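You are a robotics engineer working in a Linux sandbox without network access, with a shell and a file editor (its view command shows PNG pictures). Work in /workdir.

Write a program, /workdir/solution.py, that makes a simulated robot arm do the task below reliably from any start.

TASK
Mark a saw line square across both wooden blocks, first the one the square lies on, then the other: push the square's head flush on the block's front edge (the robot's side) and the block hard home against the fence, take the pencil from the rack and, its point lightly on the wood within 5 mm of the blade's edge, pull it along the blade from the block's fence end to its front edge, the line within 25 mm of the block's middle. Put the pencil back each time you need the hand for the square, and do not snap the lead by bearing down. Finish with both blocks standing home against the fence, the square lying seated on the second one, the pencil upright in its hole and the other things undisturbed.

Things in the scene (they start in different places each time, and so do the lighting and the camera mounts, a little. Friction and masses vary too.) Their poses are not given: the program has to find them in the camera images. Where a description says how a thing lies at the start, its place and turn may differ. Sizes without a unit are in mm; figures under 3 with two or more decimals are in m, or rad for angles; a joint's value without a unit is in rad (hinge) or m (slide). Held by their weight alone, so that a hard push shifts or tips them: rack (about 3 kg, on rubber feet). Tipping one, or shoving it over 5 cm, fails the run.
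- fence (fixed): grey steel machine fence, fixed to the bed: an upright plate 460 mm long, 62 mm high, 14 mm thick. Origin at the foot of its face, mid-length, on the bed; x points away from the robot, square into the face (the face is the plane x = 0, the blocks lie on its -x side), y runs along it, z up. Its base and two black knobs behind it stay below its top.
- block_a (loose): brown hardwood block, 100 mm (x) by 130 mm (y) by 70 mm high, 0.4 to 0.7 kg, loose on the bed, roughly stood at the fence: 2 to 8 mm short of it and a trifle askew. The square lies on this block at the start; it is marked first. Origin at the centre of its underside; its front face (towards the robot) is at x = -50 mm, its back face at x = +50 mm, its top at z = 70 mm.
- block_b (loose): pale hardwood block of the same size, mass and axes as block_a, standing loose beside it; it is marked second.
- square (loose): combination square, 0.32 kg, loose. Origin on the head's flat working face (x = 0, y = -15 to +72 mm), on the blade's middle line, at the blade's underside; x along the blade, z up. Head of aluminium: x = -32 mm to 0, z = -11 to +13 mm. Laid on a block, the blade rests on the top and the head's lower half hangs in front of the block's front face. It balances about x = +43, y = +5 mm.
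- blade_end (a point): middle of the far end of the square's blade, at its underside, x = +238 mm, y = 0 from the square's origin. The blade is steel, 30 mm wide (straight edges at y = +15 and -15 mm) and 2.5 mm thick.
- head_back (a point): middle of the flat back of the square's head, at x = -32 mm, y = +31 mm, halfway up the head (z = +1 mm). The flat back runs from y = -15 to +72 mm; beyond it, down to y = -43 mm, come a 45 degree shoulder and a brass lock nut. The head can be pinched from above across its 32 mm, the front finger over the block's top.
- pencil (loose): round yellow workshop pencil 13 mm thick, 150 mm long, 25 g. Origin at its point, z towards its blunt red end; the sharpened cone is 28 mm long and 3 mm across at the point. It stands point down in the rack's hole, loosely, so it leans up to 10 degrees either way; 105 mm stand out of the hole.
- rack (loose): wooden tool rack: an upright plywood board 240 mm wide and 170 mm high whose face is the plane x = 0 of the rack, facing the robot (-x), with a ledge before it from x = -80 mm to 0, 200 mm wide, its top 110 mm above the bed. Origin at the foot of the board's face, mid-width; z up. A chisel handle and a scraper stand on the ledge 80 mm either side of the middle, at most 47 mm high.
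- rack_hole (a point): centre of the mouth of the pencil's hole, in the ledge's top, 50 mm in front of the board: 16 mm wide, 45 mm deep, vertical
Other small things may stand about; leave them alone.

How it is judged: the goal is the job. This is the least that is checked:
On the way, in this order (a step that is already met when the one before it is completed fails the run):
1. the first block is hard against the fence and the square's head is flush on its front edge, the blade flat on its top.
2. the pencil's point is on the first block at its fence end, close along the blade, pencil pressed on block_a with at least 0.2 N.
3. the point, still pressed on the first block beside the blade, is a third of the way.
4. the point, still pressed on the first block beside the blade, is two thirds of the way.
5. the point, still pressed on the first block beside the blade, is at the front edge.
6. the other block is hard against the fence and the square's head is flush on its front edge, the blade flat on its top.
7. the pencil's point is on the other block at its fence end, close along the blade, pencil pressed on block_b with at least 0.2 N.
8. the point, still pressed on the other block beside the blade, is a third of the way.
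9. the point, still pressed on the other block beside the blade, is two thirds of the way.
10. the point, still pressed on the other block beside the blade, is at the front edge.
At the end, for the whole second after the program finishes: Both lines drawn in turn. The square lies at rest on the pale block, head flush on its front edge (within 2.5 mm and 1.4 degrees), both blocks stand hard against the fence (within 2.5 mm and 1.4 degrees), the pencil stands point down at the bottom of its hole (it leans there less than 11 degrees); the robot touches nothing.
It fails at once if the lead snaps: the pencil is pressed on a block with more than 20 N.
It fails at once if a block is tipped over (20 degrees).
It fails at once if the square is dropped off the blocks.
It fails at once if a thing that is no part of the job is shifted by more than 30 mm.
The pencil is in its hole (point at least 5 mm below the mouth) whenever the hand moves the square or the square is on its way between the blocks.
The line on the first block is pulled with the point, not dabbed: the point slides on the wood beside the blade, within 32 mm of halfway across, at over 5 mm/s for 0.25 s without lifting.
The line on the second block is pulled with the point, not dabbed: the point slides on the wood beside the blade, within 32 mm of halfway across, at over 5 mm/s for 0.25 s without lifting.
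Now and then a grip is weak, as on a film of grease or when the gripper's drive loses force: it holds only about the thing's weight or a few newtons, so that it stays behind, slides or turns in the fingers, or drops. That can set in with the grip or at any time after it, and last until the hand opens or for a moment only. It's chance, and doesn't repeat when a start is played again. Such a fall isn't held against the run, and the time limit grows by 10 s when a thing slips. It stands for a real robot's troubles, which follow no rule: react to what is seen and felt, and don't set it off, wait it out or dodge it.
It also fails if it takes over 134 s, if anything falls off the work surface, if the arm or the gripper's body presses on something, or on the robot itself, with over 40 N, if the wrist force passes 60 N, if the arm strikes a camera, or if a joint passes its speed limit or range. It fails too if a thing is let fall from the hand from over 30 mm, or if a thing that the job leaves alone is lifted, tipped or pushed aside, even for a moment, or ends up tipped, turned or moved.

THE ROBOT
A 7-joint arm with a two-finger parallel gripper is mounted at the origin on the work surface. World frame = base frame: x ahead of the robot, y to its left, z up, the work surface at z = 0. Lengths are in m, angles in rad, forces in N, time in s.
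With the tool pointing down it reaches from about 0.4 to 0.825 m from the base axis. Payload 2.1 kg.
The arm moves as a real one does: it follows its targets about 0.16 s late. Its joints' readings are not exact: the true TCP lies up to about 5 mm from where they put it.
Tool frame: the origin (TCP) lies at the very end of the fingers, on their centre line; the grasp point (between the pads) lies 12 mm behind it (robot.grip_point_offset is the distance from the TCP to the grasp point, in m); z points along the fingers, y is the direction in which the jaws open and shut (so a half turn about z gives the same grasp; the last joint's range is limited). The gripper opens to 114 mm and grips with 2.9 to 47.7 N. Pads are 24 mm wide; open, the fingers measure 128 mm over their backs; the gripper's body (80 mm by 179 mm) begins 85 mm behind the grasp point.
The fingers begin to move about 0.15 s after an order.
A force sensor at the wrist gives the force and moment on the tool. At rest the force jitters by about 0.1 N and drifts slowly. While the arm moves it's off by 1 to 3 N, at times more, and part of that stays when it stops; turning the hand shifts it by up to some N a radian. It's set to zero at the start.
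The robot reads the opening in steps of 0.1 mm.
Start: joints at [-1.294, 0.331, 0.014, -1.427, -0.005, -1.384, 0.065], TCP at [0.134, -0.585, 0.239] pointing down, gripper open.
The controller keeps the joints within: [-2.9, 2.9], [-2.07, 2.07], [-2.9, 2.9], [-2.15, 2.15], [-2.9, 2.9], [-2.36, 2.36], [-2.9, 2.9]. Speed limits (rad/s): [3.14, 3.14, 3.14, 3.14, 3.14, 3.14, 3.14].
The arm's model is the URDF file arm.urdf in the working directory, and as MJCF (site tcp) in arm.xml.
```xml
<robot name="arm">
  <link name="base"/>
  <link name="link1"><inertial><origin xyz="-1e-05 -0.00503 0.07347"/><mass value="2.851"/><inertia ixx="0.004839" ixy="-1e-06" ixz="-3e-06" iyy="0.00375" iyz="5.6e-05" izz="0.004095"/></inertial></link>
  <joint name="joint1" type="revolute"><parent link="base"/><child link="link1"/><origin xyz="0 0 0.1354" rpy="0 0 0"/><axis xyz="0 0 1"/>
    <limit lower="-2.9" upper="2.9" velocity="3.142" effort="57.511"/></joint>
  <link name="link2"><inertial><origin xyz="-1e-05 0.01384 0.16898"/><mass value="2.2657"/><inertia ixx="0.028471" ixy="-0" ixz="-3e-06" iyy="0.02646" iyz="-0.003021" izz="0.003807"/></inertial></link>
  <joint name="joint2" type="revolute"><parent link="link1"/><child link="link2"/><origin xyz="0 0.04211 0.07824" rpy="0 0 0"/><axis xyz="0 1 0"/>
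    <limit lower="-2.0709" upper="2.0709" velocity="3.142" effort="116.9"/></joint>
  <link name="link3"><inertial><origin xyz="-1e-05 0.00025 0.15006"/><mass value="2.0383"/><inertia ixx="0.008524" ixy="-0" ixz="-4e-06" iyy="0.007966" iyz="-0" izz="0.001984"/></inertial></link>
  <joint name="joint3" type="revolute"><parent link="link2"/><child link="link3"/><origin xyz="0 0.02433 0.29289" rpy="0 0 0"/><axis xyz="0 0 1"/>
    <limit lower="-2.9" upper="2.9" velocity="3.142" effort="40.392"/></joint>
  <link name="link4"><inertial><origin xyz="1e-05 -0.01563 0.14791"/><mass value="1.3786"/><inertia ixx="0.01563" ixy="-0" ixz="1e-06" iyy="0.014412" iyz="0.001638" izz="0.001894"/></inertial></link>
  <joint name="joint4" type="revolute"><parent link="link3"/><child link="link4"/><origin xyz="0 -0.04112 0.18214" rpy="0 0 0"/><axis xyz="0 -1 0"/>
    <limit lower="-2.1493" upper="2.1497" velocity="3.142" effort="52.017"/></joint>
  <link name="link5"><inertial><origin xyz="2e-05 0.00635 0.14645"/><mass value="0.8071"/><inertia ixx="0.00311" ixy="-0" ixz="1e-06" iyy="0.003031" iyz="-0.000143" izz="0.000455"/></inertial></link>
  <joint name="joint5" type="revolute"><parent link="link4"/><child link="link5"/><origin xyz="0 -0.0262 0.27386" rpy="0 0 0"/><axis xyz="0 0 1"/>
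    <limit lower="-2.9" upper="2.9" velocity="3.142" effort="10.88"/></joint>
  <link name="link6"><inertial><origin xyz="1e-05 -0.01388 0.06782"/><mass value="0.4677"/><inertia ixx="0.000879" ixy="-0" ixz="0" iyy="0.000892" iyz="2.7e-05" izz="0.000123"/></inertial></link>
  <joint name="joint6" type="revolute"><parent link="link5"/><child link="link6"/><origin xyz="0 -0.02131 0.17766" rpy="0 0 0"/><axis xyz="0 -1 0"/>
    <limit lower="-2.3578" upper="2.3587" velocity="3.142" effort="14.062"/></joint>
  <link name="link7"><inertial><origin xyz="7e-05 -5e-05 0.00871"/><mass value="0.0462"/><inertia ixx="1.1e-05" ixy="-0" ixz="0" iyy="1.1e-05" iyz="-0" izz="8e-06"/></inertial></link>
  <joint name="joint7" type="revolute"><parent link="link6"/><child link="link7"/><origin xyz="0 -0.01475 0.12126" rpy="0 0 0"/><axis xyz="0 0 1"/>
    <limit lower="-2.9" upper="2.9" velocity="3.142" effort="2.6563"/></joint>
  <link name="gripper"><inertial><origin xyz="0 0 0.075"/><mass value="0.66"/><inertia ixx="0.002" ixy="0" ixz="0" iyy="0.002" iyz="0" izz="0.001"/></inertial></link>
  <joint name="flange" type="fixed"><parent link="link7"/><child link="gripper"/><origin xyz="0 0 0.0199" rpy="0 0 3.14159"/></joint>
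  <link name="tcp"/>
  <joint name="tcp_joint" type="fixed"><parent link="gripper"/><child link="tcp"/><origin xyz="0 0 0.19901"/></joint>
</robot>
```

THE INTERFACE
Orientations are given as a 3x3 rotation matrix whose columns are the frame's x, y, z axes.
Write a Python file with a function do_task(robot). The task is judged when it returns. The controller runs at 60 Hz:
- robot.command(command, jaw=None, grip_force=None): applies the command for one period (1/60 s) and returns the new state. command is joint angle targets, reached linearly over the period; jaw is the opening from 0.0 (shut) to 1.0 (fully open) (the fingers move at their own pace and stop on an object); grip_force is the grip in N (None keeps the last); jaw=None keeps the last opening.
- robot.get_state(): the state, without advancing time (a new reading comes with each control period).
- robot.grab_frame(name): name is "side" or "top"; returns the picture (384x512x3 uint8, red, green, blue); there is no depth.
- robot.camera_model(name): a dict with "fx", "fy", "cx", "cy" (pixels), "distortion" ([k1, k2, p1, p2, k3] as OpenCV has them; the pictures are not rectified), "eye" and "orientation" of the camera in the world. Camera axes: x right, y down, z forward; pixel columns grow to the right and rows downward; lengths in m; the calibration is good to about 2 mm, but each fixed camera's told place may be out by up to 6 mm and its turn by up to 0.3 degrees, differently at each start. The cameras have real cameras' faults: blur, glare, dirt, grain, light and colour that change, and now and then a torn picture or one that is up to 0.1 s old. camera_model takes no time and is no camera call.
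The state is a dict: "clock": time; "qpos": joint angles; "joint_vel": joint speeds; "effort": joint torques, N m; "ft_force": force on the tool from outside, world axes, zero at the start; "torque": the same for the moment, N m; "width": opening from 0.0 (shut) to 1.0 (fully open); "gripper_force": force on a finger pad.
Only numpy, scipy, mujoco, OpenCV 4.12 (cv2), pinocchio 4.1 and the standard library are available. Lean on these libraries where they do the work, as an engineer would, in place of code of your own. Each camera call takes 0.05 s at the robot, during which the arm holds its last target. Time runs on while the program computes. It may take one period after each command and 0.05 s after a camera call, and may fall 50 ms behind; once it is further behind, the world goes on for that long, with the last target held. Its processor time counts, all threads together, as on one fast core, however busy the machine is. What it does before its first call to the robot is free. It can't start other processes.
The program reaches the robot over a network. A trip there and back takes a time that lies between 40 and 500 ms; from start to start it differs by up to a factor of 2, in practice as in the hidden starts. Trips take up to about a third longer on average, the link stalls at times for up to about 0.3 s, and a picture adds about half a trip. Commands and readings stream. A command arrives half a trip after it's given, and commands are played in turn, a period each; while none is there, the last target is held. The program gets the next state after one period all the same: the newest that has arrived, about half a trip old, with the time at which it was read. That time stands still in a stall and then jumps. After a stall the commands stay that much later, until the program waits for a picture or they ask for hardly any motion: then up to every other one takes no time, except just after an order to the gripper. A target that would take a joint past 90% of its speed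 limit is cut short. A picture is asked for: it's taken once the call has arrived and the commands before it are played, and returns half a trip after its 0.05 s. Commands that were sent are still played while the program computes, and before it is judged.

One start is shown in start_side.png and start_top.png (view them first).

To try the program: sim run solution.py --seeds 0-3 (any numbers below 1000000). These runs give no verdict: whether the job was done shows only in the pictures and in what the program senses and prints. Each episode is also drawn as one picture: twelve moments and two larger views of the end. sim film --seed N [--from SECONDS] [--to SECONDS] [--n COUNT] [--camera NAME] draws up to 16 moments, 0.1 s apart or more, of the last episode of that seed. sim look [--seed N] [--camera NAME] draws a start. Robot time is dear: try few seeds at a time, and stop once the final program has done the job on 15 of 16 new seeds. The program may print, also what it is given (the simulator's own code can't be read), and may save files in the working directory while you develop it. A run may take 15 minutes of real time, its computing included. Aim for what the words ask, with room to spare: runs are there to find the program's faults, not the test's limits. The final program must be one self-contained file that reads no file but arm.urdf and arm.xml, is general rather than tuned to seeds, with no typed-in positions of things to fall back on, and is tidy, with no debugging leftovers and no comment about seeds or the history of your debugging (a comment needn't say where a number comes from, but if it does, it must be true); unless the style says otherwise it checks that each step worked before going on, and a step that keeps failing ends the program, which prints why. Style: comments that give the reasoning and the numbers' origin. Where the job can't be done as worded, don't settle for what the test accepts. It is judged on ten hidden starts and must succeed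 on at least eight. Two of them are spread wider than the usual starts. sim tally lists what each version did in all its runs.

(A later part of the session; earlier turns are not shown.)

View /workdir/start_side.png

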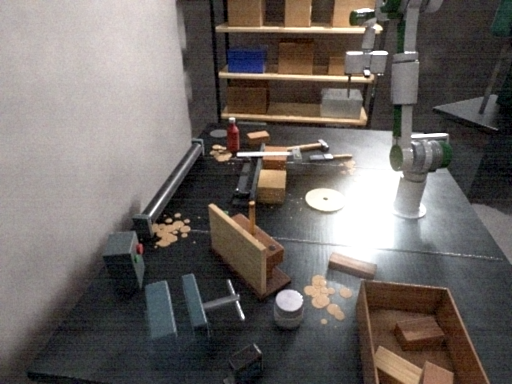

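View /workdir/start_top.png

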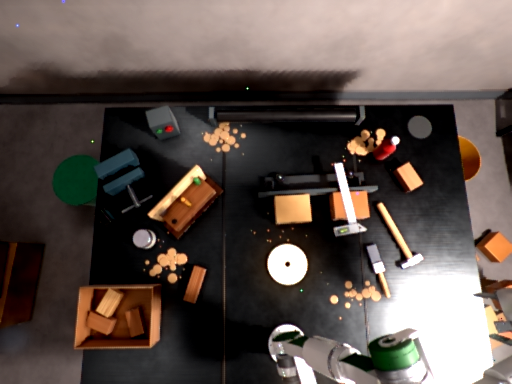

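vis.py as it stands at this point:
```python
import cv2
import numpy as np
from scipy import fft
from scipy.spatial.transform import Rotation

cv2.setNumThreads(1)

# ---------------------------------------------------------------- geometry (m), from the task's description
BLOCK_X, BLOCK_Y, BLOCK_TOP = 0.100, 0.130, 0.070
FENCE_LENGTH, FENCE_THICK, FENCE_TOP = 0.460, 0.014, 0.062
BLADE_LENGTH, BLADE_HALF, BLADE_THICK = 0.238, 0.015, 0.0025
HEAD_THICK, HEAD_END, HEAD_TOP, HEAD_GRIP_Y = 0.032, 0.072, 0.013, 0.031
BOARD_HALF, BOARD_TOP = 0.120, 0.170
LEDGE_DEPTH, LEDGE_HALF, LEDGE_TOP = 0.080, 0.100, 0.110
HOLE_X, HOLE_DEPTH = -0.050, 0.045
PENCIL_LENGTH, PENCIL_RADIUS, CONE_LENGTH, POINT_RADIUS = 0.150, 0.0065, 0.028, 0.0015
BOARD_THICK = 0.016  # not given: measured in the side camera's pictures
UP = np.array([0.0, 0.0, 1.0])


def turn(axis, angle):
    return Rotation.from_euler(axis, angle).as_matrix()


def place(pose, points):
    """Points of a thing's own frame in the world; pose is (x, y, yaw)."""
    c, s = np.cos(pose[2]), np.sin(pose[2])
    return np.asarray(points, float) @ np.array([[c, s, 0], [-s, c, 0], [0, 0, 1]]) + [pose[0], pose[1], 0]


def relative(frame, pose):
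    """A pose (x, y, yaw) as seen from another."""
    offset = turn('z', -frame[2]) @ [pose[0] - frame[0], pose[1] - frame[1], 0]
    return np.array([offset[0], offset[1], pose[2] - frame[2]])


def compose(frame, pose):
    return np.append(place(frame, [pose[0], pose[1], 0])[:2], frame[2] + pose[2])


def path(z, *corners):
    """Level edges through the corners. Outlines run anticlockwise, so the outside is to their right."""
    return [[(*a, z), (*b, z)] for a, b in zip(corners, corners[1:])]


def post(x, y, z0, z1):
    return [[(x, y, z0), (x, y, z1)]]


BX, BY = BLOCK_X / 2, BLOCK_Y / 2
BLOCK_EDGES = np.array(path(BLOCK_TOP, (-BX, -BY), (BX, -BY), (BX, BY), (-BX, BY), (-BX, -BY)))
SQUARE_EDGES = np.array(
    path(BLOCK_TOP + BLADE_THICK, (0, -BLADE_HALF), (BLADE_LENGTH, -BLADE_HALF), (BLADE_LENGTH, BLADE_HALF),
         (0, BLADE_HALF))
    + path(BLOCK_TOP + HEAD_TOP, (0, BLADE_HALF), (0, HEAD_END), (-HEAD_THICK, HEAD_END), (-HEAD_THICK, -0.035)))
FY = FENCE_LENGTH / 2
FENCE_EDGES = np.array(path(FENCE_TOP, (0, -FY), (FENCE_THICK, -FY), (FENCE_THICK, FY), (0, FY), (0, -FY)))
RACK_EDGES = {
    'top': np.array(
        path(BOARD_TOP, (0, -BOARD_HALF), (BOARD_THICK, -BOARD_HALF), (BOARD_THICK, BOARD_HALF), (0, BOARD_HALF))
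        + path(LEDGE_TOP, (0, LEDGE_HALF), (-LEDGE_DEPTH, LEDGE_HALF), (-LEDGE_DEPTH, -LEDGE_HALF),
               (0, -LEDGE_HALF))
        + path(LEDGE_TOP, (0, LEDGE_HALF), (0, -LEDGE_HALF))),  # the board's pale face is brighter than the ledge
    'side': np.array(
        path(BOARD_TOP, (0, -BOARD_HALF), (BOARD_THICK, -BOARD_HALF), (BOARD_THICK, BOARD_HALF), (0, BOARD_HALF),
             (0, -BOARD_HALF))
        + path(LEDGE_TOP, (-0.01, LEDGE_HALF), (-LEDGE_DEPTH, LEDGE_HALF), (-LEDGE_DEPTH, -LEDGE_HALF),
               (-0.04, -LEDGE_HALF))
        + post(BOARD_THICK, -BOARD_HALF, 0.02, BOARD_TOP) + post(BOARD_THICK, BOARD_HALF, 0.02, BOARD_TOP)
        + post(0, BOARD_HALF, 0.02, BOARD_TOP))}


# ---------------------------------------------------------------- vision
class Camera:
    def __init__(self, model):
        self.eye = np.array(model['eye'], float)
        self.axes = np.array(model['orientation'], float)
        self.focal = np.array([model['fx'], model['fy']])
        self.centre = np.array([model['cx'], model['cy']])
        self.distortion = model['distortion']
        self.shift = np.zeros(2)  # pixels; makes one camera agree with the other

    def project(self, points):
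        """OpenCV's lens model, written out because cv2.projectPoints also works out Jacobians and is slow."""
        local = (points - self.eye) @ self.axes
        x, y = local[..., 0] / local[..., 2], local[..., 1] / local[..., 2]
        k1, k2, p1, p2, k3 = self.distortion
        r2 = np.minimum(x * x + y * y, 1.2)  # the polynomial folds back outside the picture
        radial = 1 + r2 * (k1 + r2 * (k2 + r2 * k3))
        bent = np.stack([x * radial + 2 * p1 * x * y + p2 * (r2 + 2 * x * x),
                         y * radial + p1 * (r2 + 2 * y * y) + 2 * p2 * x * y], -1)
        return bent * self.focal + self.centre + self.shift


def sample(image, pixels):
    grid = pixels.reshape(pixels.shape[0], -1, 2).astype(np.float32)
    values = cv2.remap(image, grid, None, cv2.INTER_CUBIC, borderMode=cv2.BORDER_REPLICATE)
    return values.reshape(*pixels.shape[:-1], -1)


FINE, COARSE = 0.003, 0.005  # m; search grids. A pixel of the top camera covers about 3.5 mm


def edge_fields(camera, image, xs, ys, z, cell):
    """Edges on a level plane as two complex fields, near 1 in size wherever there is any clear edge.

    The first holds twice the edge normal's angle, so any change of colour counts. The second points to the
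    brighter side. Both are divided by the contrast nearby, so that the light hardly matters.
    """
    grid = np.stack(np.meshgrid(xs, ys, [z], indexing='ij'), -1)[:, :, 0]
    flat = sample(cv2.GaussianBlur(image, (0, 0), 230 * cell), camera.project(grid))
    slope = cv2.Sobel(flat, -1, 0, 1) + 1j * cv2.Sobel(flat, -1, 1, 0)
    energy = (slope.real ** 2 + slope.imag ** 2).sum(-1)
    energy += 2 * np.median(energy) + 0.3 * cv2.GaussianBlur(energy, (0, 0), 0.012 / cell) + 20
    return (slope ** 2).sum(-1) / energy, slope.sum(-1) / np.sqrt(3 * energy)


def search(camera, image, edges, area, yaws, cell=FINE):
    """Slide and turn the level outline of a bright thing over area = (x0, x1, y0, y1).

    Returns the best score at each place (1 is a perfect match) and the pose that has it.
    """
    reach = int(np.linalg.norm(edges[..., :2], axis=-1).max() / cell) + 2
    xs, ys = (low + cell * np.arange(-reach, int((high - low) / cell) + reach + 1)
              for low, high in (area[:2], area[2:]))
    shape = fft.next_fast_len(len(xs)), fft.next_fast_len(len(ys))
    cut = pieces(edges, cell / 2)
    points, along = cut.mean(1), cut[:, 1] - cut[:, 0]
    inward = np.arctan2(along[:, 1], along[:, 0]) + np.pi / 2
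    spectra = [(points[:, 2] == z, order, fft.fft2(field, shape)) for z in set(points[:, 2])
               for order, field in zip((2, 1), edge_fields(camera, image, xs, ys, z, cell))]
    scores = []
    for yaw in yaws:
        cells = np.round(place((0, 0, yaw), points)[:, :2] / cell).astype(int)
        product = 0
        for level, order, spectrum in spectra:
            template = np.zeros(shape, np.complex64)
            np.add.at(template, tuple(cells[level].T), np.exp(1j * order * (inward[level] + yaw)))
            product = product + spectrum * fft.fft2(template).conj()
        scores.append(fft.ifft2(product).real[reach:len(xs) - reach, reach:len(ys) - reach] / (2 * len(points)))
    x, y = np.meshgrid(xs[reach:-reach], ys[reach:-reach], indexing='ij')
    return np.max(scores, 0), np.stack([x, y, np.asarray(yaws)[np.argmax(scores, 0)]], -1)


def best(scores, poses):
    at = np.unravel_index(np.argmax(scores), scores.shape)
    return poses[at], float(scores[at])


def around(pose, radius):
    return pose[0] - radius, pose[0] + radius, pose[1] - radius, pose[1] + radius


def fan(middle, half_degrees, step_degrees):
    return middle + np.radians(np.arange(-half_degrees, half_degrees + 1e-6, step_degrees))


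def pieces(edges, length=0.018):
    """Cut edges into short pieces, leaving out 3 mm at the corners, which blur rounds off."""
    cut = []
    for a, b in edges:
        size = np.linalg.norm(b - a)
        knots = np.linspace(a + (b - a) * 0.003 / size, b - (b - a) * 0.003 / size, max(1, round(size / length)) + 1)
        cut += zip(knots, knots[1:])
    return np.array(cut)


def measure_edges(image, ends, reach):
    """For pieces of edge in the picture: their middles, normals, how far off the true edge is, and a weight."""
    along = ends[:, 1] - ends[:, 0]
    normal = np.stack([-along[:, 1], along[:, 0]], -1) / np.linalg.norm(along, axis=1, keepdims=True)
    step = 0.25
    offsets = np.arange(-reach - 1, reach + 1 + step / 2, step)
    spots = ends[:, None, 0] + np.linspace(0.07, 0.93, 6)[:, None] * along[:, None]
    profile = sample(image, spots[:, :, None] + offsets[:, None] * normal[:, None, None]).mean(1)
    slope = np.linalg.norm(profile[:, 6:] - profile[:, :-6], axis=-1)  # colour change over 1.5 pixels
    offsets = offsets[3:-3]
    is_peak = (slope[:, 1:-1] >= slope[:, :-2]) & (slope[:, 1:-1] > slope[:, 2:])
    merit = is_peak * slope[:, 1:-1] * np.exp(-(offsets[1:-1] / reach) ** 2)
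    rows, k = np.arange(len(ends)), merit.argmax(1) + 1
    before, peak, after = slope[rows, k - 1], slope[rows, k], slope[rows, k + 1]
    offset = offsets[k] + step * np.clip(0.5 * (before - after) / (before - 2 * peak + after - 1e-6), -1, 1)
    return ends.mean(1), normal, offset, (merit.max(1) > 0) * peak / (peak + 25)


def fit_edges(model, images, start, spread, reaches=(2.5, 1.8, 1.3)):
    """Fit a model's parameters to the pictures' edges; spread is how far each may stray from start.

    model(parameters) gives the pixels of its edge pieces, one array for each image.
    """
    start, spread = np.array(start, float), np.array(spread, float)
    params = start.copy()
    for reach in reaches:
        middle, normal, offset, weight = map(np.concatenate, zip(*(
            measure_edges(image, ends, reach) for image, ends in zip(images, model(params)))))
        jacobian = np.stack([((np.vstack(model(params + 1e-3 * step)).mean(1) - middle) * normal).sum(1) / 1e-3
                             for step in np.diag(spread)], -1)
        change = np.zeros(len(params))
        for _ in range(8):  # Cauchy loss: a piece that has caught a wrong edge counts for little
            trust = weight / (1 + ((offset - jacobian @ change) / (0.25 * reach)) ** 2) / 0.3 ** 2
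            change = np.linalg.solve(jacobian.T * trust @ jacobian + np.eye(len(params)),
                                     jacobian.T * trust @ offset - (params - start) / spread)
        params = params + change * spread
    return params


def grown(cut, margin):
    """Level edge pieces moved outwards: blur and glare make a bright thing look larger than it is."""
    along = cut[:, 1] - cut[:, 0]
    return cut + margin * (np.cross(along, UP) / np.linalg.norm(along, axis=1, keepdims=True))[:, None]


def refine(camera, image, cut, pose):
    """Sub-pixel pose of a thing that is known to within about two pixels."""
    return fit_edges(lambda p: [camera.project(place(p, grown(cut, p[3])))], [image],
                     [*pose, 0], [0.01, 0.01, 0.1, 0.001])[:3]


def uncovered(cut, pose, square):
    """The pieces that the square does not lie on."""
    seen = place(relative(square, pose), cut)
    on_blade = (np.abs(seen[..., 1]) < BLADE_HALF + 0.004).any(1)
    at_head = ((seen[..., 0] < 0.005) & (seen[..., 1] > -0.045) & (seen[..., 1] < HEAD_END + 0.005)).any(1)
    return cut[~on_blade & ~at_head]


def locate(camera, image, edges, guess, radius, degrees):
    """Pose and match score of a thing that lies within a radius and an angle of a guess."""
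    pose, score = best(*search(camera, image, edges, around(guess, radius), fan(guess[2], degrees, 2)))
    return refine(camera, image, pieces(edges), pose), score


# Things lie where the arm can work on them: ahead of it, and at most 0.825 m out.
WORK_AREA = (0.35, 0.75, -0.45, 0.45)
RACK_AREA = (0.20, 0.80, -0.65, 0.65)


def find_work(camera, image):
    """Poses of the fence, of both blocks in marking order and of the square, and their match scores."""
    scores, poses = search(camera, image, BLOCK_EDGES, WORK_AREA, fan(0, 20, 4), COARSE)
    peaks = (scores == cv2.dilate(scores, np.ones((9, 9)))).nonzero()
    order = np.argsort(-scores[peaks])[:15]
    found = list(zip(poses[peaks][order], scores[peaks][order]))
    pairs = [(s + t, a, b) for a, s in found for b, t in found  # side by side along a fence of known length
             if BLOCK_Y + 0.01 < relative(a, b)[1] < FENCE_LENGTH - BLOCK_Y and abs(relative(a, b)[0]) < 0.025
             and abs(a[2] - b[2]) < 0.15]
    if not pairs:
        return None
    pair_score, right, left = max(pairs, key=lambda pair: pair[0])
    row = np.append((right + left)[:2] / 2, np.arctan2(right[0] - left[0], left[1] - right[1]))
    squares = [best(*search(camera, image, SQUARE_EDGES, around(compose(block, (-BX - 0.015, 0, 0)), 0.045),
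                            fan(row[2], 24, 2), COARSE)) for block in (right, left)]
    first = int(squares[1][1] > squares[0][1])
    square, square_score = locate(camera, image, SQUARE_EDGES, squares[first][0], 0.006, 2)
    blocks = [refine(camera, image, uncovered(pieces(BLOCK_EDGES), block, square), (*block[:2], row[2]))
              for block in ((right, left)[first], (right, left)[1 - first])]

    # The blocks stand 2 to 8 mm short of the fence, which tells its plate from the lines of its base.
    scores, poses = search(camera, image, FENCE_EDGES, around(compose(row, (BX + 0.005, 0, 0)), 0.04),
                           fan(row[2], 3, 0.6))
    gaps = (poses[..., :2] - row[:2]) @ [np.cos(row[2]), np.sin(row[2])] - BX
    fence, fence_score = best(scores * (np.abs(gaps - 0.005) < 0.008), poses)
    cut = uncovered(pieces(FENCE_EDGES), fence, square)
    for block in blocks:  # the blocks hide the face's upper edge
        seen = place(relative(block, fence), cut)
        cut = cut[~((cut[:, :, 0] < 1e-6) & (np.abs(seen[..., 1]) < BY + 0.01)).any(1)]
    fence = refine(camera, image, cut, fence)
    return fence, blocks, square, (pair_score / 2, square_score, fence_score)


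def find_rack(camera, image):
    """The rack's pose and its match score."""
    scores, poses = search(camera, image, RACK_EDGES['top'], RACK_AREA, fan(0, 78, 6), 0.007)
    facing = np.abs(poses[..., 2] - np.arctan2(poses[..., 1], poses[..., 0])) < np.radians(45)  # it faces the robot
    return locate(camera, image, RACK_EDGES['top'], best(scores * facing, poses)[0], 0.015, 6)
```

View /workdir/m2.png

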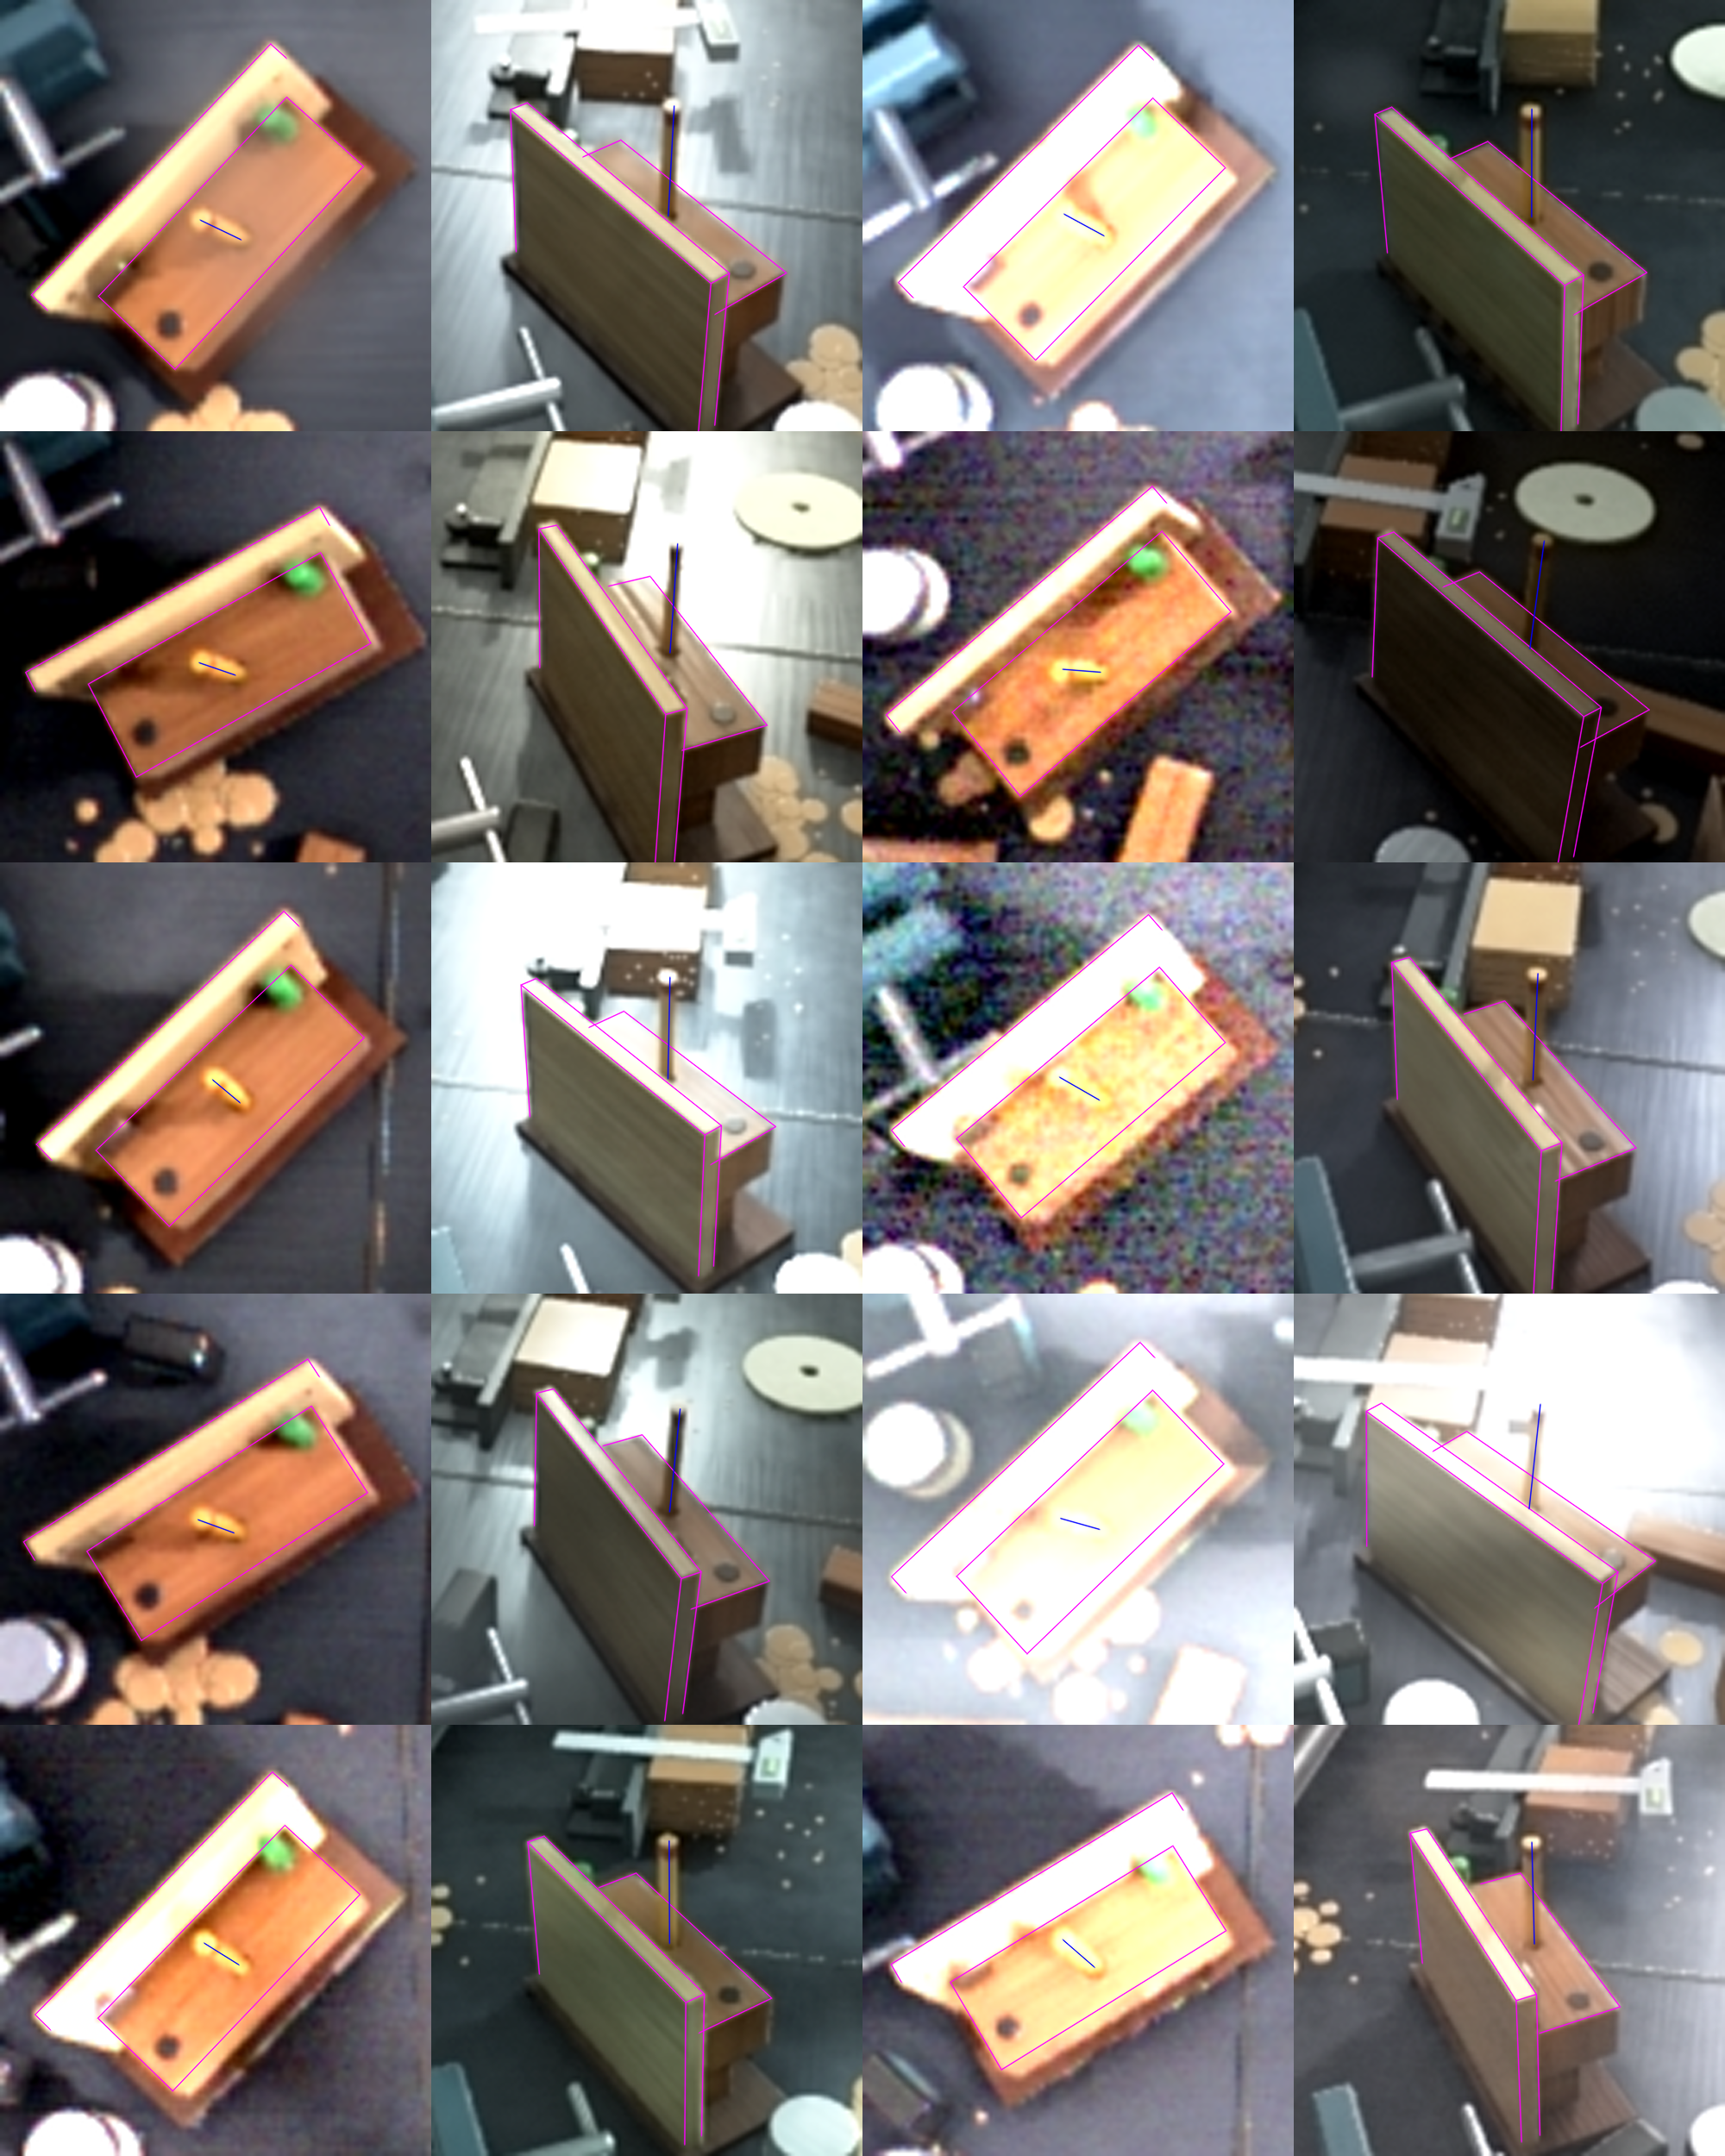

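```bash
cd /workdir; python - <<'E'
s=open('vis.py').read()
s=s.replace("import cv2\nimport numpy as np","import copy\n\nimport cv2\nimport mujoco\nimport numpy as np")
s=s.replace("cv2.GaussianBlur(image, (0, 0), 230 * cell)","cv2.GaussianBlur(image, (0, 0), max(0.6, 230 * cell))")
s=s.replace('''        return bent * self.focal + self.centre + self.shift
''','''        return bent * self.focal + self.centre + self.shift

    def within(self, origin, axes):
        """The same camera, described in another frame."""
        other = copy.copy(self)
        other.eye, other.axes = (self.eye - origin) @ axes, axes.T @ self.axes
        return other
''')
s+='''

def align_side(camera, image, rack):
    """Shift the side camera's pixels until it sees the rack where the top camera does."""
    cut = pieces(RACK_EDGES['side'])
    ends = camera.project(place(rack, cut))
    along = ends[:, 1] - ends[:, 0]
    normal = np.stack([-along[:, 1], along[:, 0]], -1) / np.linalg.norm(along, axis=1, keepdims=True)
    shifts = np.mgrid[-7:8, -7:8].reshape(2, -1).T  # the two cameras' stated errors add up to 7 pixels or so
    middles = ends.mean(1) + shifts[:, None]
    smooth = cv2.GaussianBlur(image, (0, 0), 0.8)
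    contrast = np.linalg.norm(sample(smooth, middles + normal) - sample(smooth, middles - normal), axis=-1)
    start = shifts[np.sqrt(contrast).sum(1).argmax()]
    camera.shift = camera.shift + fit_edges(lambda p: [camera.project(place(rack + [0, 0, p[2]], cut)) + p[:2]],
                                            [image], [*start, 0], [3, 3, 0.01], (1.8, 1.3))[:2]


def find_pencil(camera, image, origin, axes, outline, area, leans):
    """Find the pencil in the plane of a tool frame's z and x. Returns (z, x, lean) of its outline and the score."""
    view = camera.within(origin, axes[:, [2, 0, 1]])
    yellow = image * np.float32([0.7, 0.5, -1.2])  # weights that make yellow bright and any grey nought
    pose, score = best(*search(view, yellow, outline, area, leans, 0.001))
    return refine(view, yellow, pieces(outline, 0.008), pose, (1.5, 1.2)), score
'''
s=s.replace("def refine(camera, image, cut, pose):","def refine(camera, image, cut, pose, reaches=(2.5, 1.8, 1.3)):").replace("[0.01, 0.01, 0.1, 0.001])[:3]","[0.01, 0.01, 0.1, 0.001], reaches)[:3]").replace("start, spread, reaches=(2.5, 1.8, 1.3)):","start, spread, reaches):")
s=s.replace('''

# ---------------------------------------------------------------- vision''','''
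PR = PENCIL_RADIUS
POINT_EDGES = np.array(path(0, (-0.058, -PR), (-CONE_LENGTH, -PR), (0, -POINT_RADIUS))
                       + path(0, (0, POINT_RADIUS), (-CONE_LENGTH, PR), (-0.058, PR)))
SHAFT_EDGES = np.array(path(0, (-0.100, -PR), (-0.005, -PR)) + path(0, (-0.005, PR), (-0.100, PR)))


# ---------------------------------------------------------------- vision''')
open('vis.py','w').write(s)
E
cat > arm.py <<'E'


# ---------------------------------------------------------------- the arm
PERIOD = 1 / 60
FULL_OPENING = 0.114
JOINT_LIMITS = np.array([2.9, 2.07, 2.9, 2.15, 2.9, 2.36, 2.9]) - 0.02
SERVO_LAG = 0.16
TRAVEL_Z = 0.27  # clears the pencil in the rack (0.215) and, with the pencil held, the rack's board


class Failed(Exception):
    """A step did not work; the text says why."""


def tool_axes(pose):
    """A hand pose is (x, y, z, yaw, pitch). At yaw 0 the jaws shut along the world's y; pitch is about that line."""
    cy, sy, cp, sp = np.cos(pose[3]), np.sin(pose[3]), np.cos(pose[4]), np.sin(pose[4])
    return np.array([[cy * cp, sy, -cy * sp], [sy * cp, -cy, -sy * sp], [-sp, 0, -cp]])


def hand(frame, x, y, z, yaw=0.0):
    """The hand pose, pointing down, at a place in a thing's frame."""
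    return np.array([*place(frame, [x, y, z]), frame[2] + yaw, 0.0])


def moved(pose, by):
    return pose + [*by, 0, 0]


def at_height(pose, z):
    return moved(pose, (z - pose[2]) * UP)


def ease(u):
    u = np.clip(u, 0, 1)
    return u ** 3 * (10 - 15 * u + 6 * u * u)


class Arm:
    """Streams hand poses to the robot and keeps what it reports, which is a round trip behind."""

    def __init__(self, robot):
        self.model = mujoco.MjModel.from_xml_path('arm.xml')
        self.data = mujoco.MjData(self.model)
        self.robot = robot
        self.trip = 0.5  # the longest stated, until a picture has timed it
        self.opening, self.grip = FULL_OPENING, 20.0
        self.forces = []
        self.read(robot.get_state())
        self.joints = np.array(self.state['qpos'])
        self.target = self.pose.copy()

    def forward(self, joints):
        self.data.qpos[:] = joints
        mujoco.mj_kinematics(self.model, self.data)
        return self.data.site_xpos[0].copy(), self.data.site_xmat[0].reshape(3, 3).copy()

    def inverse(self, pose):
        """Joint 3 stays put, so a pose always gets the same joint angles, and with them the same small error."""
        joints, axes = self.joints.copy(), tool_axes(pose)
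        free, jacobian = [0, 1, 3, 4, 5, 6], np.zeros((6, 7))
        for _ in range(20):
            position, now = self.forward(joints)
            error = np.append(pose[:3] - position, cv2.Rodrigues(axes @ now.T)[0])
            if np.abs(error).max() < 2e-5 and (np.abs(joints) < JOINT_LIMITS).all():
                return joints
            mujoco.mj_comPos(self.model, self.data)
            mujoco.mj_jacSite(self.model, self.data, jacobian[:3], jacobian[3:], 0)
            joints[free] += np.linalg.solve(jacobian[:, free], error)
        raise Failed(f'the hand pose {np.round(pose, 3)} is out of reach')

    def read(self, state):
        self.state, self.clock, self.width = state, state['clock'], state['width'] * FULL_OPENING
        position, axes = self.forward(state['qpos'])
        self.pose = np.array([*position, np.arctan2(axes[0, 1], -axes[1, 1]), -np.arcsin(axes[2, 0])])
        self.forces.append(state['ft_force'])

    def force(self, samples=4):
        return np.mean(self.forces[-samples:], 0)

    def step(self, pose=None):
        if pose is not None:
            self.joints, self.target = self.inverse(pose), np.array(pose)
        self.read(self.robot.command(self.joints, self.opening / FULL_OPENING, self.grip))

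    def hold(self, seconds):
        for _ in range(round(seconds / PERIOD)):
            self.step()

    def catch_up(self, extra=0.1):
        """Wait until the readings show what the last command did."""
        until = self.clock + self.trip + SERVO_LAG + extra
        while self.clock < until:
            self.step()

    def go(self, *poses, pace=1.0):
        """Move through poses; each leg starts while the one before dies away, which rounds the corners."""
        start, legs, end = self.target, [], 0.0
        for a, b in zip((start, *poses), poses):
            change = b - a
            distance = np.linalg.norm(change[:3])
            if distance + np.abs(change[3:]).sum() < 1e-5:
                continue
            # The profile peaks at 1.9 times its mean speed: this keeps every joint under 2.5 rad/s.
            swing = np.arctan2(b[1], b[0]) - np.arctan2(a[1], a[0])
            seconds = max(0.25 + 1.7 * np.sqrt(distance), 0.3 + 0.75 * max(abs(swing), abs(swing - change[3]))) / pace
            begin = end - 0.25 * min(seconds, legs[-1][1]) if legs else 0.0
            legs.append((begin, seconds, change))
            end = begin + seconds
        for t in np.arange(1, end / PERIOD + 1) * PERIOD:
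            self.step(start + sum(ease((t - begin) / seconds) * change for begin, seconds, change in legs))

    def travel(self, pose, z=TRAVEL_Z):
        self.go(at_height(self.target, max(z, self.target[2])), at_height(pose, max(z, pose[2])), pose)

    def creep(self, direction, speed, distance, felt):
        """Move in a line until felt() says stop. Returns whether it did, also waiting for the last readings."""
        for _ in range(round(distance / speed / PERIOD)):
            self.step(moved(self.target, direction * speed * PERIOD))
            if felt():
                return True
        until = self.clock + self.trip + SERVO_LAG + 0.15
        while self.clock < until and not felt():
            self.step()
        return felt()

    def close(self, grip):
        """Shut the jaws and return the width at which they stop."""
        self.opening, self.grip = 0.0, grip
        self.catch_up(0.15)
        widths, until = [self.width], self.clock + 1.5
        while self.clock < until and (len(widths) < 6 or widths[-6] - widths[-1] > 0.0003):
            before = self.clock
            self.step()
            if self.clock > before:
                widths.append(self.width)
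        return self.width

    def release(self, opening):
        self.opening = opening
        self.hold(0.35)  # the fingers start 0.15 s late

    def picture(self, name):
        """A picture as floats. Pictures cost one and a half trips and 0.05 s, which times the link."""
        image = self.robot.grab_frame(name).astype(np.float32)
        self.read(self.robot.get_state())
        return image
E
cat > job.py <<'E'


# ---------------------------------------------------------------- the job
TIME_LIMIT = 134.0
GAP = 0.0033          # point's centre to blade's edge: midway between touching (2 mm) and the 5 mm allowed
BLADE_OFFSET = 0.012  # blade's middle from the block's: the line falls 6 mm to one side, the push 12 mm to the other
HEAD_PINCH = (-HEAD_THICK / 2, 0.038)  # the pad's edge stays 11 mm clear of the blade
BLADE_PINCH = 0.124   # along the blade: the 24 mm pad stays 12 mm behind the block
HELD_LENGTH = 0.072   # pencil below the fingertips; its other end stays 19 mm short of the gripper's body
PRESS = 3.0           # N on the point while drawing
STIFFNESS = 4000.0    # N/m, measured pressing the fingers on a block
END_MARGIN = 0.004    # the line stops this short of each edge; nearer the front the cone would shove the head


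class Job:
    def __init__(self, robot):
        self.arm = Arm(robot)
        self.top, self.side = Camera(robot.camera_model('top')), Camera(robot.camera_model('side'))
        self.offset = np.zeros(3)  # add to what the top camera sees to get the arm's coordinates; found by touch
        self.height_known = False
        self.side_sees_hand = False

    def say(self, text):
        print(f'{self.arm.clock:6.1f} s  {text}')

    def reach(self, frame, x, y, z, yaw=0.0):
        """The hand pose for a place in the frame of a thing that the camera has seen."""
        return moved(hand(frame, x, y, z, yaw), self.offset)

    def survey(self):
        arm = self.arm
        times = []
        image = arm.picture('top'); times.append(arm.clock)
        image2 = arm.picture('top'); times.append(arm.clock)
        side = arm.picture('side'); times.append(arm.clock)
        arm.trip = (np.mean(np.diff(times)) - 0.05) / 1.5
        image = (image + image2) / 2
        self.fence, self.blocks, self.square, scores = find_work(self.top, image)
        self.rack, score = find_rack(self.top, image)
        align_side(self.side, side, self.rack)
        self.ahead, self.left = turn('z', self.fence[2]).T[:2]
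        self.say(f'trip {arm.trip:.2f} scores {np.round([*scores, score], 2)}')

    def seat_of(self, block):
        """Where the square belongs on a block that is home, as the camera would see it."""
        return compose(self.fence, (-BLOCK_X, relative(self.fence, block)[1] + BLADE_OFFSET, 0))

    def feel_height(self):
        arm = self.arm
        top = BLOCK_TOP + BLADE_THICK
        arm.opening = FULL_OPENING
        arm.travel(self.reach(self.square, 0, 0, top + 0.008, -np.pi / 2), 0.2)
        arm.catch_up()
        free = arm.force(8)
        if not arm.creep(-UP, 0.007, 0.016, lambda: (arm.force(2) - free)[2] > 3):
            raise Failed('the finger did not find the blade')
        self.offset[2] = arm.pose[2] - top
        arm.go(at_height(arm.target, arm.pose[2] + 0.005))
        self.say(f'z offset {self.offset[2] * 1e3:.1f}')

    def push_home(self, free, distance):
        arm = self.arm
        def push(): return (free - arm.force()) @ self.ahead
        start = arm.pose
        for threshold in (8, 12):
            if not arm.creep(self.ahead, 0.012, distance, lambda: push() > threshold):
                raise Failed('the square met no firm stop')
            arm.catch_up(0.05)
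            if push() > 13:
                break
        stop = arm.pose
        self.say(f'pushed {(stop - start)[:3] @ self.ahead * 1e3:.1f} mm, {push():.1f} N, width {arm.width * 1e3:.1f}')
        arm.go(moved(arm.target, self.ahead * ((stop - arm.target)[:3] @ self.ahead)))
        return stop

    def lay_square(self, block, lift):
        arm = self.arm
        z = BLOCK_TOP + 0.002
        pinch = self.reach(self.square, *HEAD_PINCH, z, -np.pi / 2)
        arm.opening = 0.066
        if lift:
            arm.travel(moved(pinch, -0.002 * self.ahead))
        else:
            arm.go(at_height(pinch, arm.target[2]), pinch)
        arm.catch_up()
        free = arm.force(8)
        width = arm.close(45)
        if abs(width - HEAD_THICK) > 0.003:
            raise Failed(f'the jaws shut at {width * 1e3:.1f} mm, not on the head')
        seat = self.seat_of(block)
        gap = min(relative(self.fence, block)[0] + BX, 0)
        before = self.reach(seat, HEAD_PINCH[0] + gap - 0.008, HEAD_PINCH[1], z, -np.pi / 2)
        if lift:
            clear = arm.target + [0, 0, 0.008, 0, 0]
            arm.go(moved(clear, self.ahead * ((before - clear)[:3] @ self.ahead)))
            arm.catch_up()
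            self.say(f'weight {(free - arm.force(8))[2]:.2f}')
            arm.go(moved(before, 0.008 * UP), before)
        else:
            arm.go(before)
        stop = self.push_home(free, 0.040)
        self.front = stop[:3] + self.ahead * HEAD_THICK / 2
        self.offset += self.ahead * ((self.front - self.offset - [*seat[:2], 0]) @ self.ahead)
        arm.release(0.064)

    def true_square(self, block):
        arm = self.arm
        seat = self.seat_of(block)
        arm.travel(self.reach(seat, BLADE_PINCH, 0, FENCE_TOP + 0.003), BLOCK_TOP + 0.035)
        arm.catch_up()
        free = arm.force(8)
        width = arm.close(45)
        if abs(width - 2 * BLADE_HALF) > 0.002:
            raise Failed(f'the jaws shut at {width * 1e3:.1f} mm, not on the blade')
        self.push_home(free, 0.025)
        arm.catch_up(0.25)
        held = arm.pose
        self.say(f'held off target {np.round((held - arm.target) * 1e3, 2)} force {np.round(arm.force(8) - free, 1)}')
        self.blade = np.array([*(held[:3] + self.ahead * ((self.front - held[:3]) @ self.ahead))[:2], self.fence[2]])
        arm.release(0.050)

    def see_square(self, block):
        seat = self.seat_of(block)
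        self.square, score = locate(self.top, self.arm.picture('top'), SQUARE_EDGES, seat, 0.02, 4)
        self.say(f'square seen {np.round(relative(seat, self.square) * [1e3, 1e3, 57.3], 2)} score {score:.2f}')

    def take_pencil(self, block):
        arm = self.arm
        arm.opening = 0.046
        hole = place(self.rack, [HOLE_X, 0, LEDGE_TOP])
        above = np.array([*(hole + self.offset)[:2], TRAVEL_Z, self.fence[2], 0])
        arm.travel(above)
        self.see_square(block)
        self.offset += self.left * ((self.blade - self.square - self.offset) * [1, 1, 0] @ self.left)
        (_, across, lean), score = find_pencil(self.side, arm.picture('side'), hole, tool_axes(above), SHAFT_EDGES,
                                               (0, 0, -0.005, 0.005), fan(0, 12, 1))
        self.say(f'offset {np.round(self.offset * 1e3, 1)} pencil in hole {across * 1e3:.1f} mm {np.degrees(lean):.1f} deg score {score:.2f}')
        axes = tool_axes([0, 0, 0, self.fence[2], -lean])
        grasp = np.array([*(hole + self.offset + self.ahead * across - axes[:, 2] * (HELD_LENGTH - HOLE_DEPTH)), self.fence[2], -lean])
        arm.go(at_height(grasp, TRAVEL_Z - 0.03), grasp)
        arm.hold(0.2)
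        width = arm.close(20)
        self.say(f'pencil width {width * 1e3:.1f} off {np.round((arm.pose - arm.target) * 1e3, 1)}')
        if abs(width - 2 * PENCIL_RADIUS) > 0.002:
            raise Failed(f'the jaws shut at {width * 1e3:.1f} mm, not on the pencil')
        self.hole = hole + self.offset + self.left * ((arm.pose - arm.target)[:3] @ self.left)
        self.pencil = np.array([HELD_LENGTH, 0, 0])
        arm.grip = 40
        x = self.fence[0] - 0.23
        self.show = np.array([x, max(hole[1], np.sqrt(max(0.48 ** 2 - x * x, 0))), TRAVEL_Z, self.fence[2], 0])
        if not self.side_sees_hand:
            arm.travel(self.show + [0, 0, 0, np.pi / 2, 0])
            arm.hold(0.3)
            image = arm.picture('side')
            pose, score = find_pencil(self.side, image, self.show[:3], tool_axes(self.show), POINT_EDGES,
                                      (HELD_LENGTH - 0.012, HELD_LENGTH + 0.012, -0.015, 0.015), [0.0])
            self.say(f'edge-on {np.round(pose * [1e3, 1e3, 57.3], 1)} {score:.2f}')
            self.zero = pose - [HELD_LENGTH, 0, 0]
            self.side_sees_hand = True
        self.pencil[1:] = self.see_pencil()[1:]

    def see_pencil(self):
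        arm = self.arm
        arm.travel(self.show)
        arm.hold(0.3)
        pose, score = find_pencil(self.side, arm.picture('side'), self.show[:3], tool_axes(self.show), POINT_EDGES,
                                  (HELD_LENGTH - 0.025, HELD_LENGTH + 0.015, -0.025, 0.025), fan(0, 16, 2))
        pose = pose - self.zero * [1, 1, 0]
        self.say(f'in hand {np.round(pose * [1e3, 1e3, 57.3], 1)} {score:.2f}')
        return pose

    def point_at(self, point):
        """The hand pose that stands the held pencil upright with its point there."""
        length, across, lean = self.pencil
        pose = np.array([*point, self.fence[2], lean])
        return moved(pose, -tool_axes(pose) @ [across, 0, length])

    def draw(self):
        arm = self.arm
        surface = BLOCK_TOP + self.offset[2]
        landing = self.point_at(place(self.blade, [BLOCK_X - END_MARGIN, -BLADE_HALF - GAP, surface]))
        slope = -(self.ahead + UP) / np.sqrt(2)
        arm.travel(moved(landing, -slope * 0.015), 0.24)
        arm.go(moved(landing, -slope * 0.004), pace=0.7)
        arm.catch_up(0)
        free = arm.force(10)
        def press(): return (arm.force() - free)[2]
        if not arm.creep(slope, 0.003, 0.012, lambda: press() > 1.2):
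            raise Failed('the point did not find the wood')
        touch = arm.pose[2]
        self.say(f'touch {1e3 * (touch - landing[2]):.2f} mm')
        start = arm.target
        length = BLOCK_X - 2 * END_MARGIN + (start - landing)[:3] @ self.ahead
        z, depth, done, speed = start[2], PRESS / STIFFNESS, 0.0, 0.002
        record = []
        t = 0
        while done < length:
            t += PERIOD
            speed = min(speed + 0.03 * PERIOD, 0.02, 0.002 + np.sqrt(2 * 0.04 * (length - done)))
            done = min(length, done + speed * PERIOD)
            if t > arm.trip + 0.6:
                depth += 0.7 * PERIOD * (PRESS - press()) / STIFFNESS
            z += 0.15 * (touch - depth - z)
            arm.step(at_height(moved(start, -done * self.ahead), z))
            record.append((*((arm.pose - landing)[:3] @ np.c_[self.ahead, self.left, UP]), press()))
        until = arm.clock + arm.trip + SERVO_LAG + 0.2
        while arm.clock < until:
            arm.step()
            record.append((*((arm.pose - landing)[:3] @ np.c_[self.ahead, self.left, UP]), press()))
        r = np.array(record)
        self.say(f'stroke x {r[0,0]*1e3:.1f}..{r[-1,0]*1e3:.1f} y {r[:,1].min()*1e3:.2f}..{r[:,1].max()*1e3:.2f} z {r[:,2].min()*1e3:.2f}..{r[:,2].max()*1e3:.2f} F {r[:,3].min():.1f}..{r[:,3].max():.1f} depth {depth*1e3:.2f}')
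        self.touch = touch
        arm.go(moved(arm.target, 0.02 * UP + 0.008 * self.ahead))

    def return_pencil(self):
        arm = self.arm
        self.see_pencil()
        arm.travel(self.point_at(self.hole + 0.005 * UP))
        arm.catch_up(0)
        free = arm.force(8)
        if arm.creep(-UP, 0.015, 0.010, lambda: (arm.force() - free)[2] > 4):
            raise Failed('the point missed the hole')
        arm.go(self.point_at(self.hole - (HOLE_DEPTH - 0.002) * UP), pace=0.6)
        arm.catch_up(0)
        self.say(f'inserted {np.round((arm.pose - arm.target) * 1e3, 1)} {np.round(arm.force() - free, 1)}')
        arm.release(0.046)

    def run(self):
        self.survey()
        self.feel_height()
        for i, block in enumerate(self.blocks):
            self.lay_square(block, i)
            self.true_square(block)
            self.take_pencil(block)
            self.draw()
            self.return_pencil()
            self.arm.go(at_height(self.arm.target, TRAVEL_Z))
            self.see_square(block)


def do_task(robot):
    try:
        Job(robot).run()
    except Failed as reason:
        print('Stopped:', reason)
E
cat > devtail.py <<'E'


import pickle, sys, time, os
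LOG=[]; PICS=[]
_step=Arm.step; _pic=Arm.picture
def _s(self,pose=None):
    _step(self,pose); st=self.state; f=sys._getframe(1)
    while f and not isinstance(f.f_locals.get('self'),Job): f=f.f_back
    LOG.append((f.f_code.co_name[:10],st['clock'],self.target[:3].copy(),self.pose[:3].copy(),np.array(st['ft_force']),np.array(st['torque']),st['width']*114,st['gripper_force'],np.array(st['qpos']),self.joints.copy(),np.array(st['effort']),self.pose.copy()))
def _p(self,name):
    im=_pic(self,name); PICS.append((name,self.clock,self.target.copy(),im.astype(np.uint8),sys._getframe(1).f_code.co_name)); return im
Arm.step=_s; Arm.picture=_p
_do=do_task; _init=Job.__init__; JOBS=[]
def _i(self,robot): _init(self,robot); JOBS.append(self)
Job.__init__=_i
def do_task(robot):
    try: _do(robot)
    finally:
        cam={n:robot.camera_model(n) for n in('top','side')}; key=int(cam['top']['eye'][0]*1e7); print('KEY',key); J=JOBS[-1]
        pickle.dump(LOG,open(f'runs/k{key}.log','wb'))
        pickle.dump(dict(cam=cam,pics=PICS,shift=J.side.shift,job={k:v for k,v in vars(J).items() if isinstance(v,(np.ndarray,float,list))}),open(f'runs/k{key}.pic','wb'))
E
mkdir -p runs; cat > go.sh <<'E'
#!/bin/bash
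# usage: go.sh seeds [extra.py]
cat vis.py arm.py job.py > solution.py
cat solution.py devtail.py $2 > dev.py
sim run dev.py --seeds $1 > last.txt; cat last.txt >> all.txt
python - <<'P'
import re,os
t=open('last.txt').read()
for blk in re.split(r'(?m)^(?=seed \d+:)',t):
    m=re.match(r'seed (\d+):',blk); k=re.search(r'KEY (\d+)',blk)
    if m and k:
        for e in('log','pic'): os.replace(f'runs/k{k[1]}.{e}',f'runs/s{m[1]}.{e}')
print(t)
P
E
chmod +x go.sh; ./go.sh 0
```

```text
seed 0: ran (95.92 s, 0.4 s of it while the program computed)
  peaks (forces smoothed over 0.04 s; joint_speed as a share of its limit): {'wrist_N': 23.96, 'joint_speed': 0.63}
  printed:
       1.2 s  trip 0.28 scores [0.75 0.84 0.48 0.7 ]
       5.8 s  z offset 3.2
      11.5 s  pushed 32.3 mm, 14.3 N, width 31.8
      17.8 s  pushed 1.8 mm, 14.4 N, width 29.3
      18.9 s  held off target [-0.49 -0.72 -0.86 -1.16  6.94] force [-1.4 -0.5  5.9]
      21.8 s  square seen [-1.13 -4.52  2.14] score 0.88
      22.1 s  offset [-1.8  3.7  3.2] pencil in hole 1.2 mm -0.1 deg score 0.49
      24.4 s  pencil width 12.5 off [-0.4 -3.3 -0.1 -4.3  4.9]
      27.2 s  edge-on [73.7  4.7 -0.4] 0.50
      29.6 s  in hand [73.  -1.2  0.5] 0.50
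      34.6 s  touch -0.41 mm
      40.2 s  stroke x -0.3..-92.3 y -1.02..0.11 z -1.01..-0.41 F 1.4..4.4 depth 0.51
      43.4 s  in hand [72.7 -0.7  1. ] 0.50
      47.9 s  inserted [-0.2 -0.4  0.3 -0.1  0.9] [0.2 0.5 0.3]
      49.5 s  square seen [-2.35  0.16 -1.03] score 0.87
      53.9 s  weight 2.90
      58.4 s  pushed 17.1 mm, 16.9 N, width 31.8
      64.6 s  pushed 1.4 mm, 14.0 N, width 29.3
      65.8 s  held off target [  0.09  -2.29  -0.67 -12.23   4.86] force [-1.2 -1.1  5.2]
      68.9 s  square seen [0.14 1.35 1.76] score 0.75
      69.3 s  offset [-1.2  0.1  3.2] pencil in hole 2.8 mm -2.0 deg score 0.49
      71.6 s  pencil width 12.5 off [ 0.3 -0.4  0.1 -0.9 -0.1]
      73.7 s  in hand [73.  -3.3  0.3] 0.50
      79.2 s  touch -0.26 mm
      84.7 s  stroke x -0.2..-91.9 y -0.49..0.39 z -1.07..-0.30 F 0.9..5.6 depth 0.64
      88.1 s  in hand [73.2  1.2  2.8] 0.50
      92.7 s  inserted [-1.5 -0.2  0.3  1.6  3.1] [-4.  -2.   2.4]
      94.3 s  square seen [-0.09  2.5   0.83] score 0.74
    KEY 3152981
seed 0 drawn, picture: /workdir/pics/film_22_0.png
1 run
```

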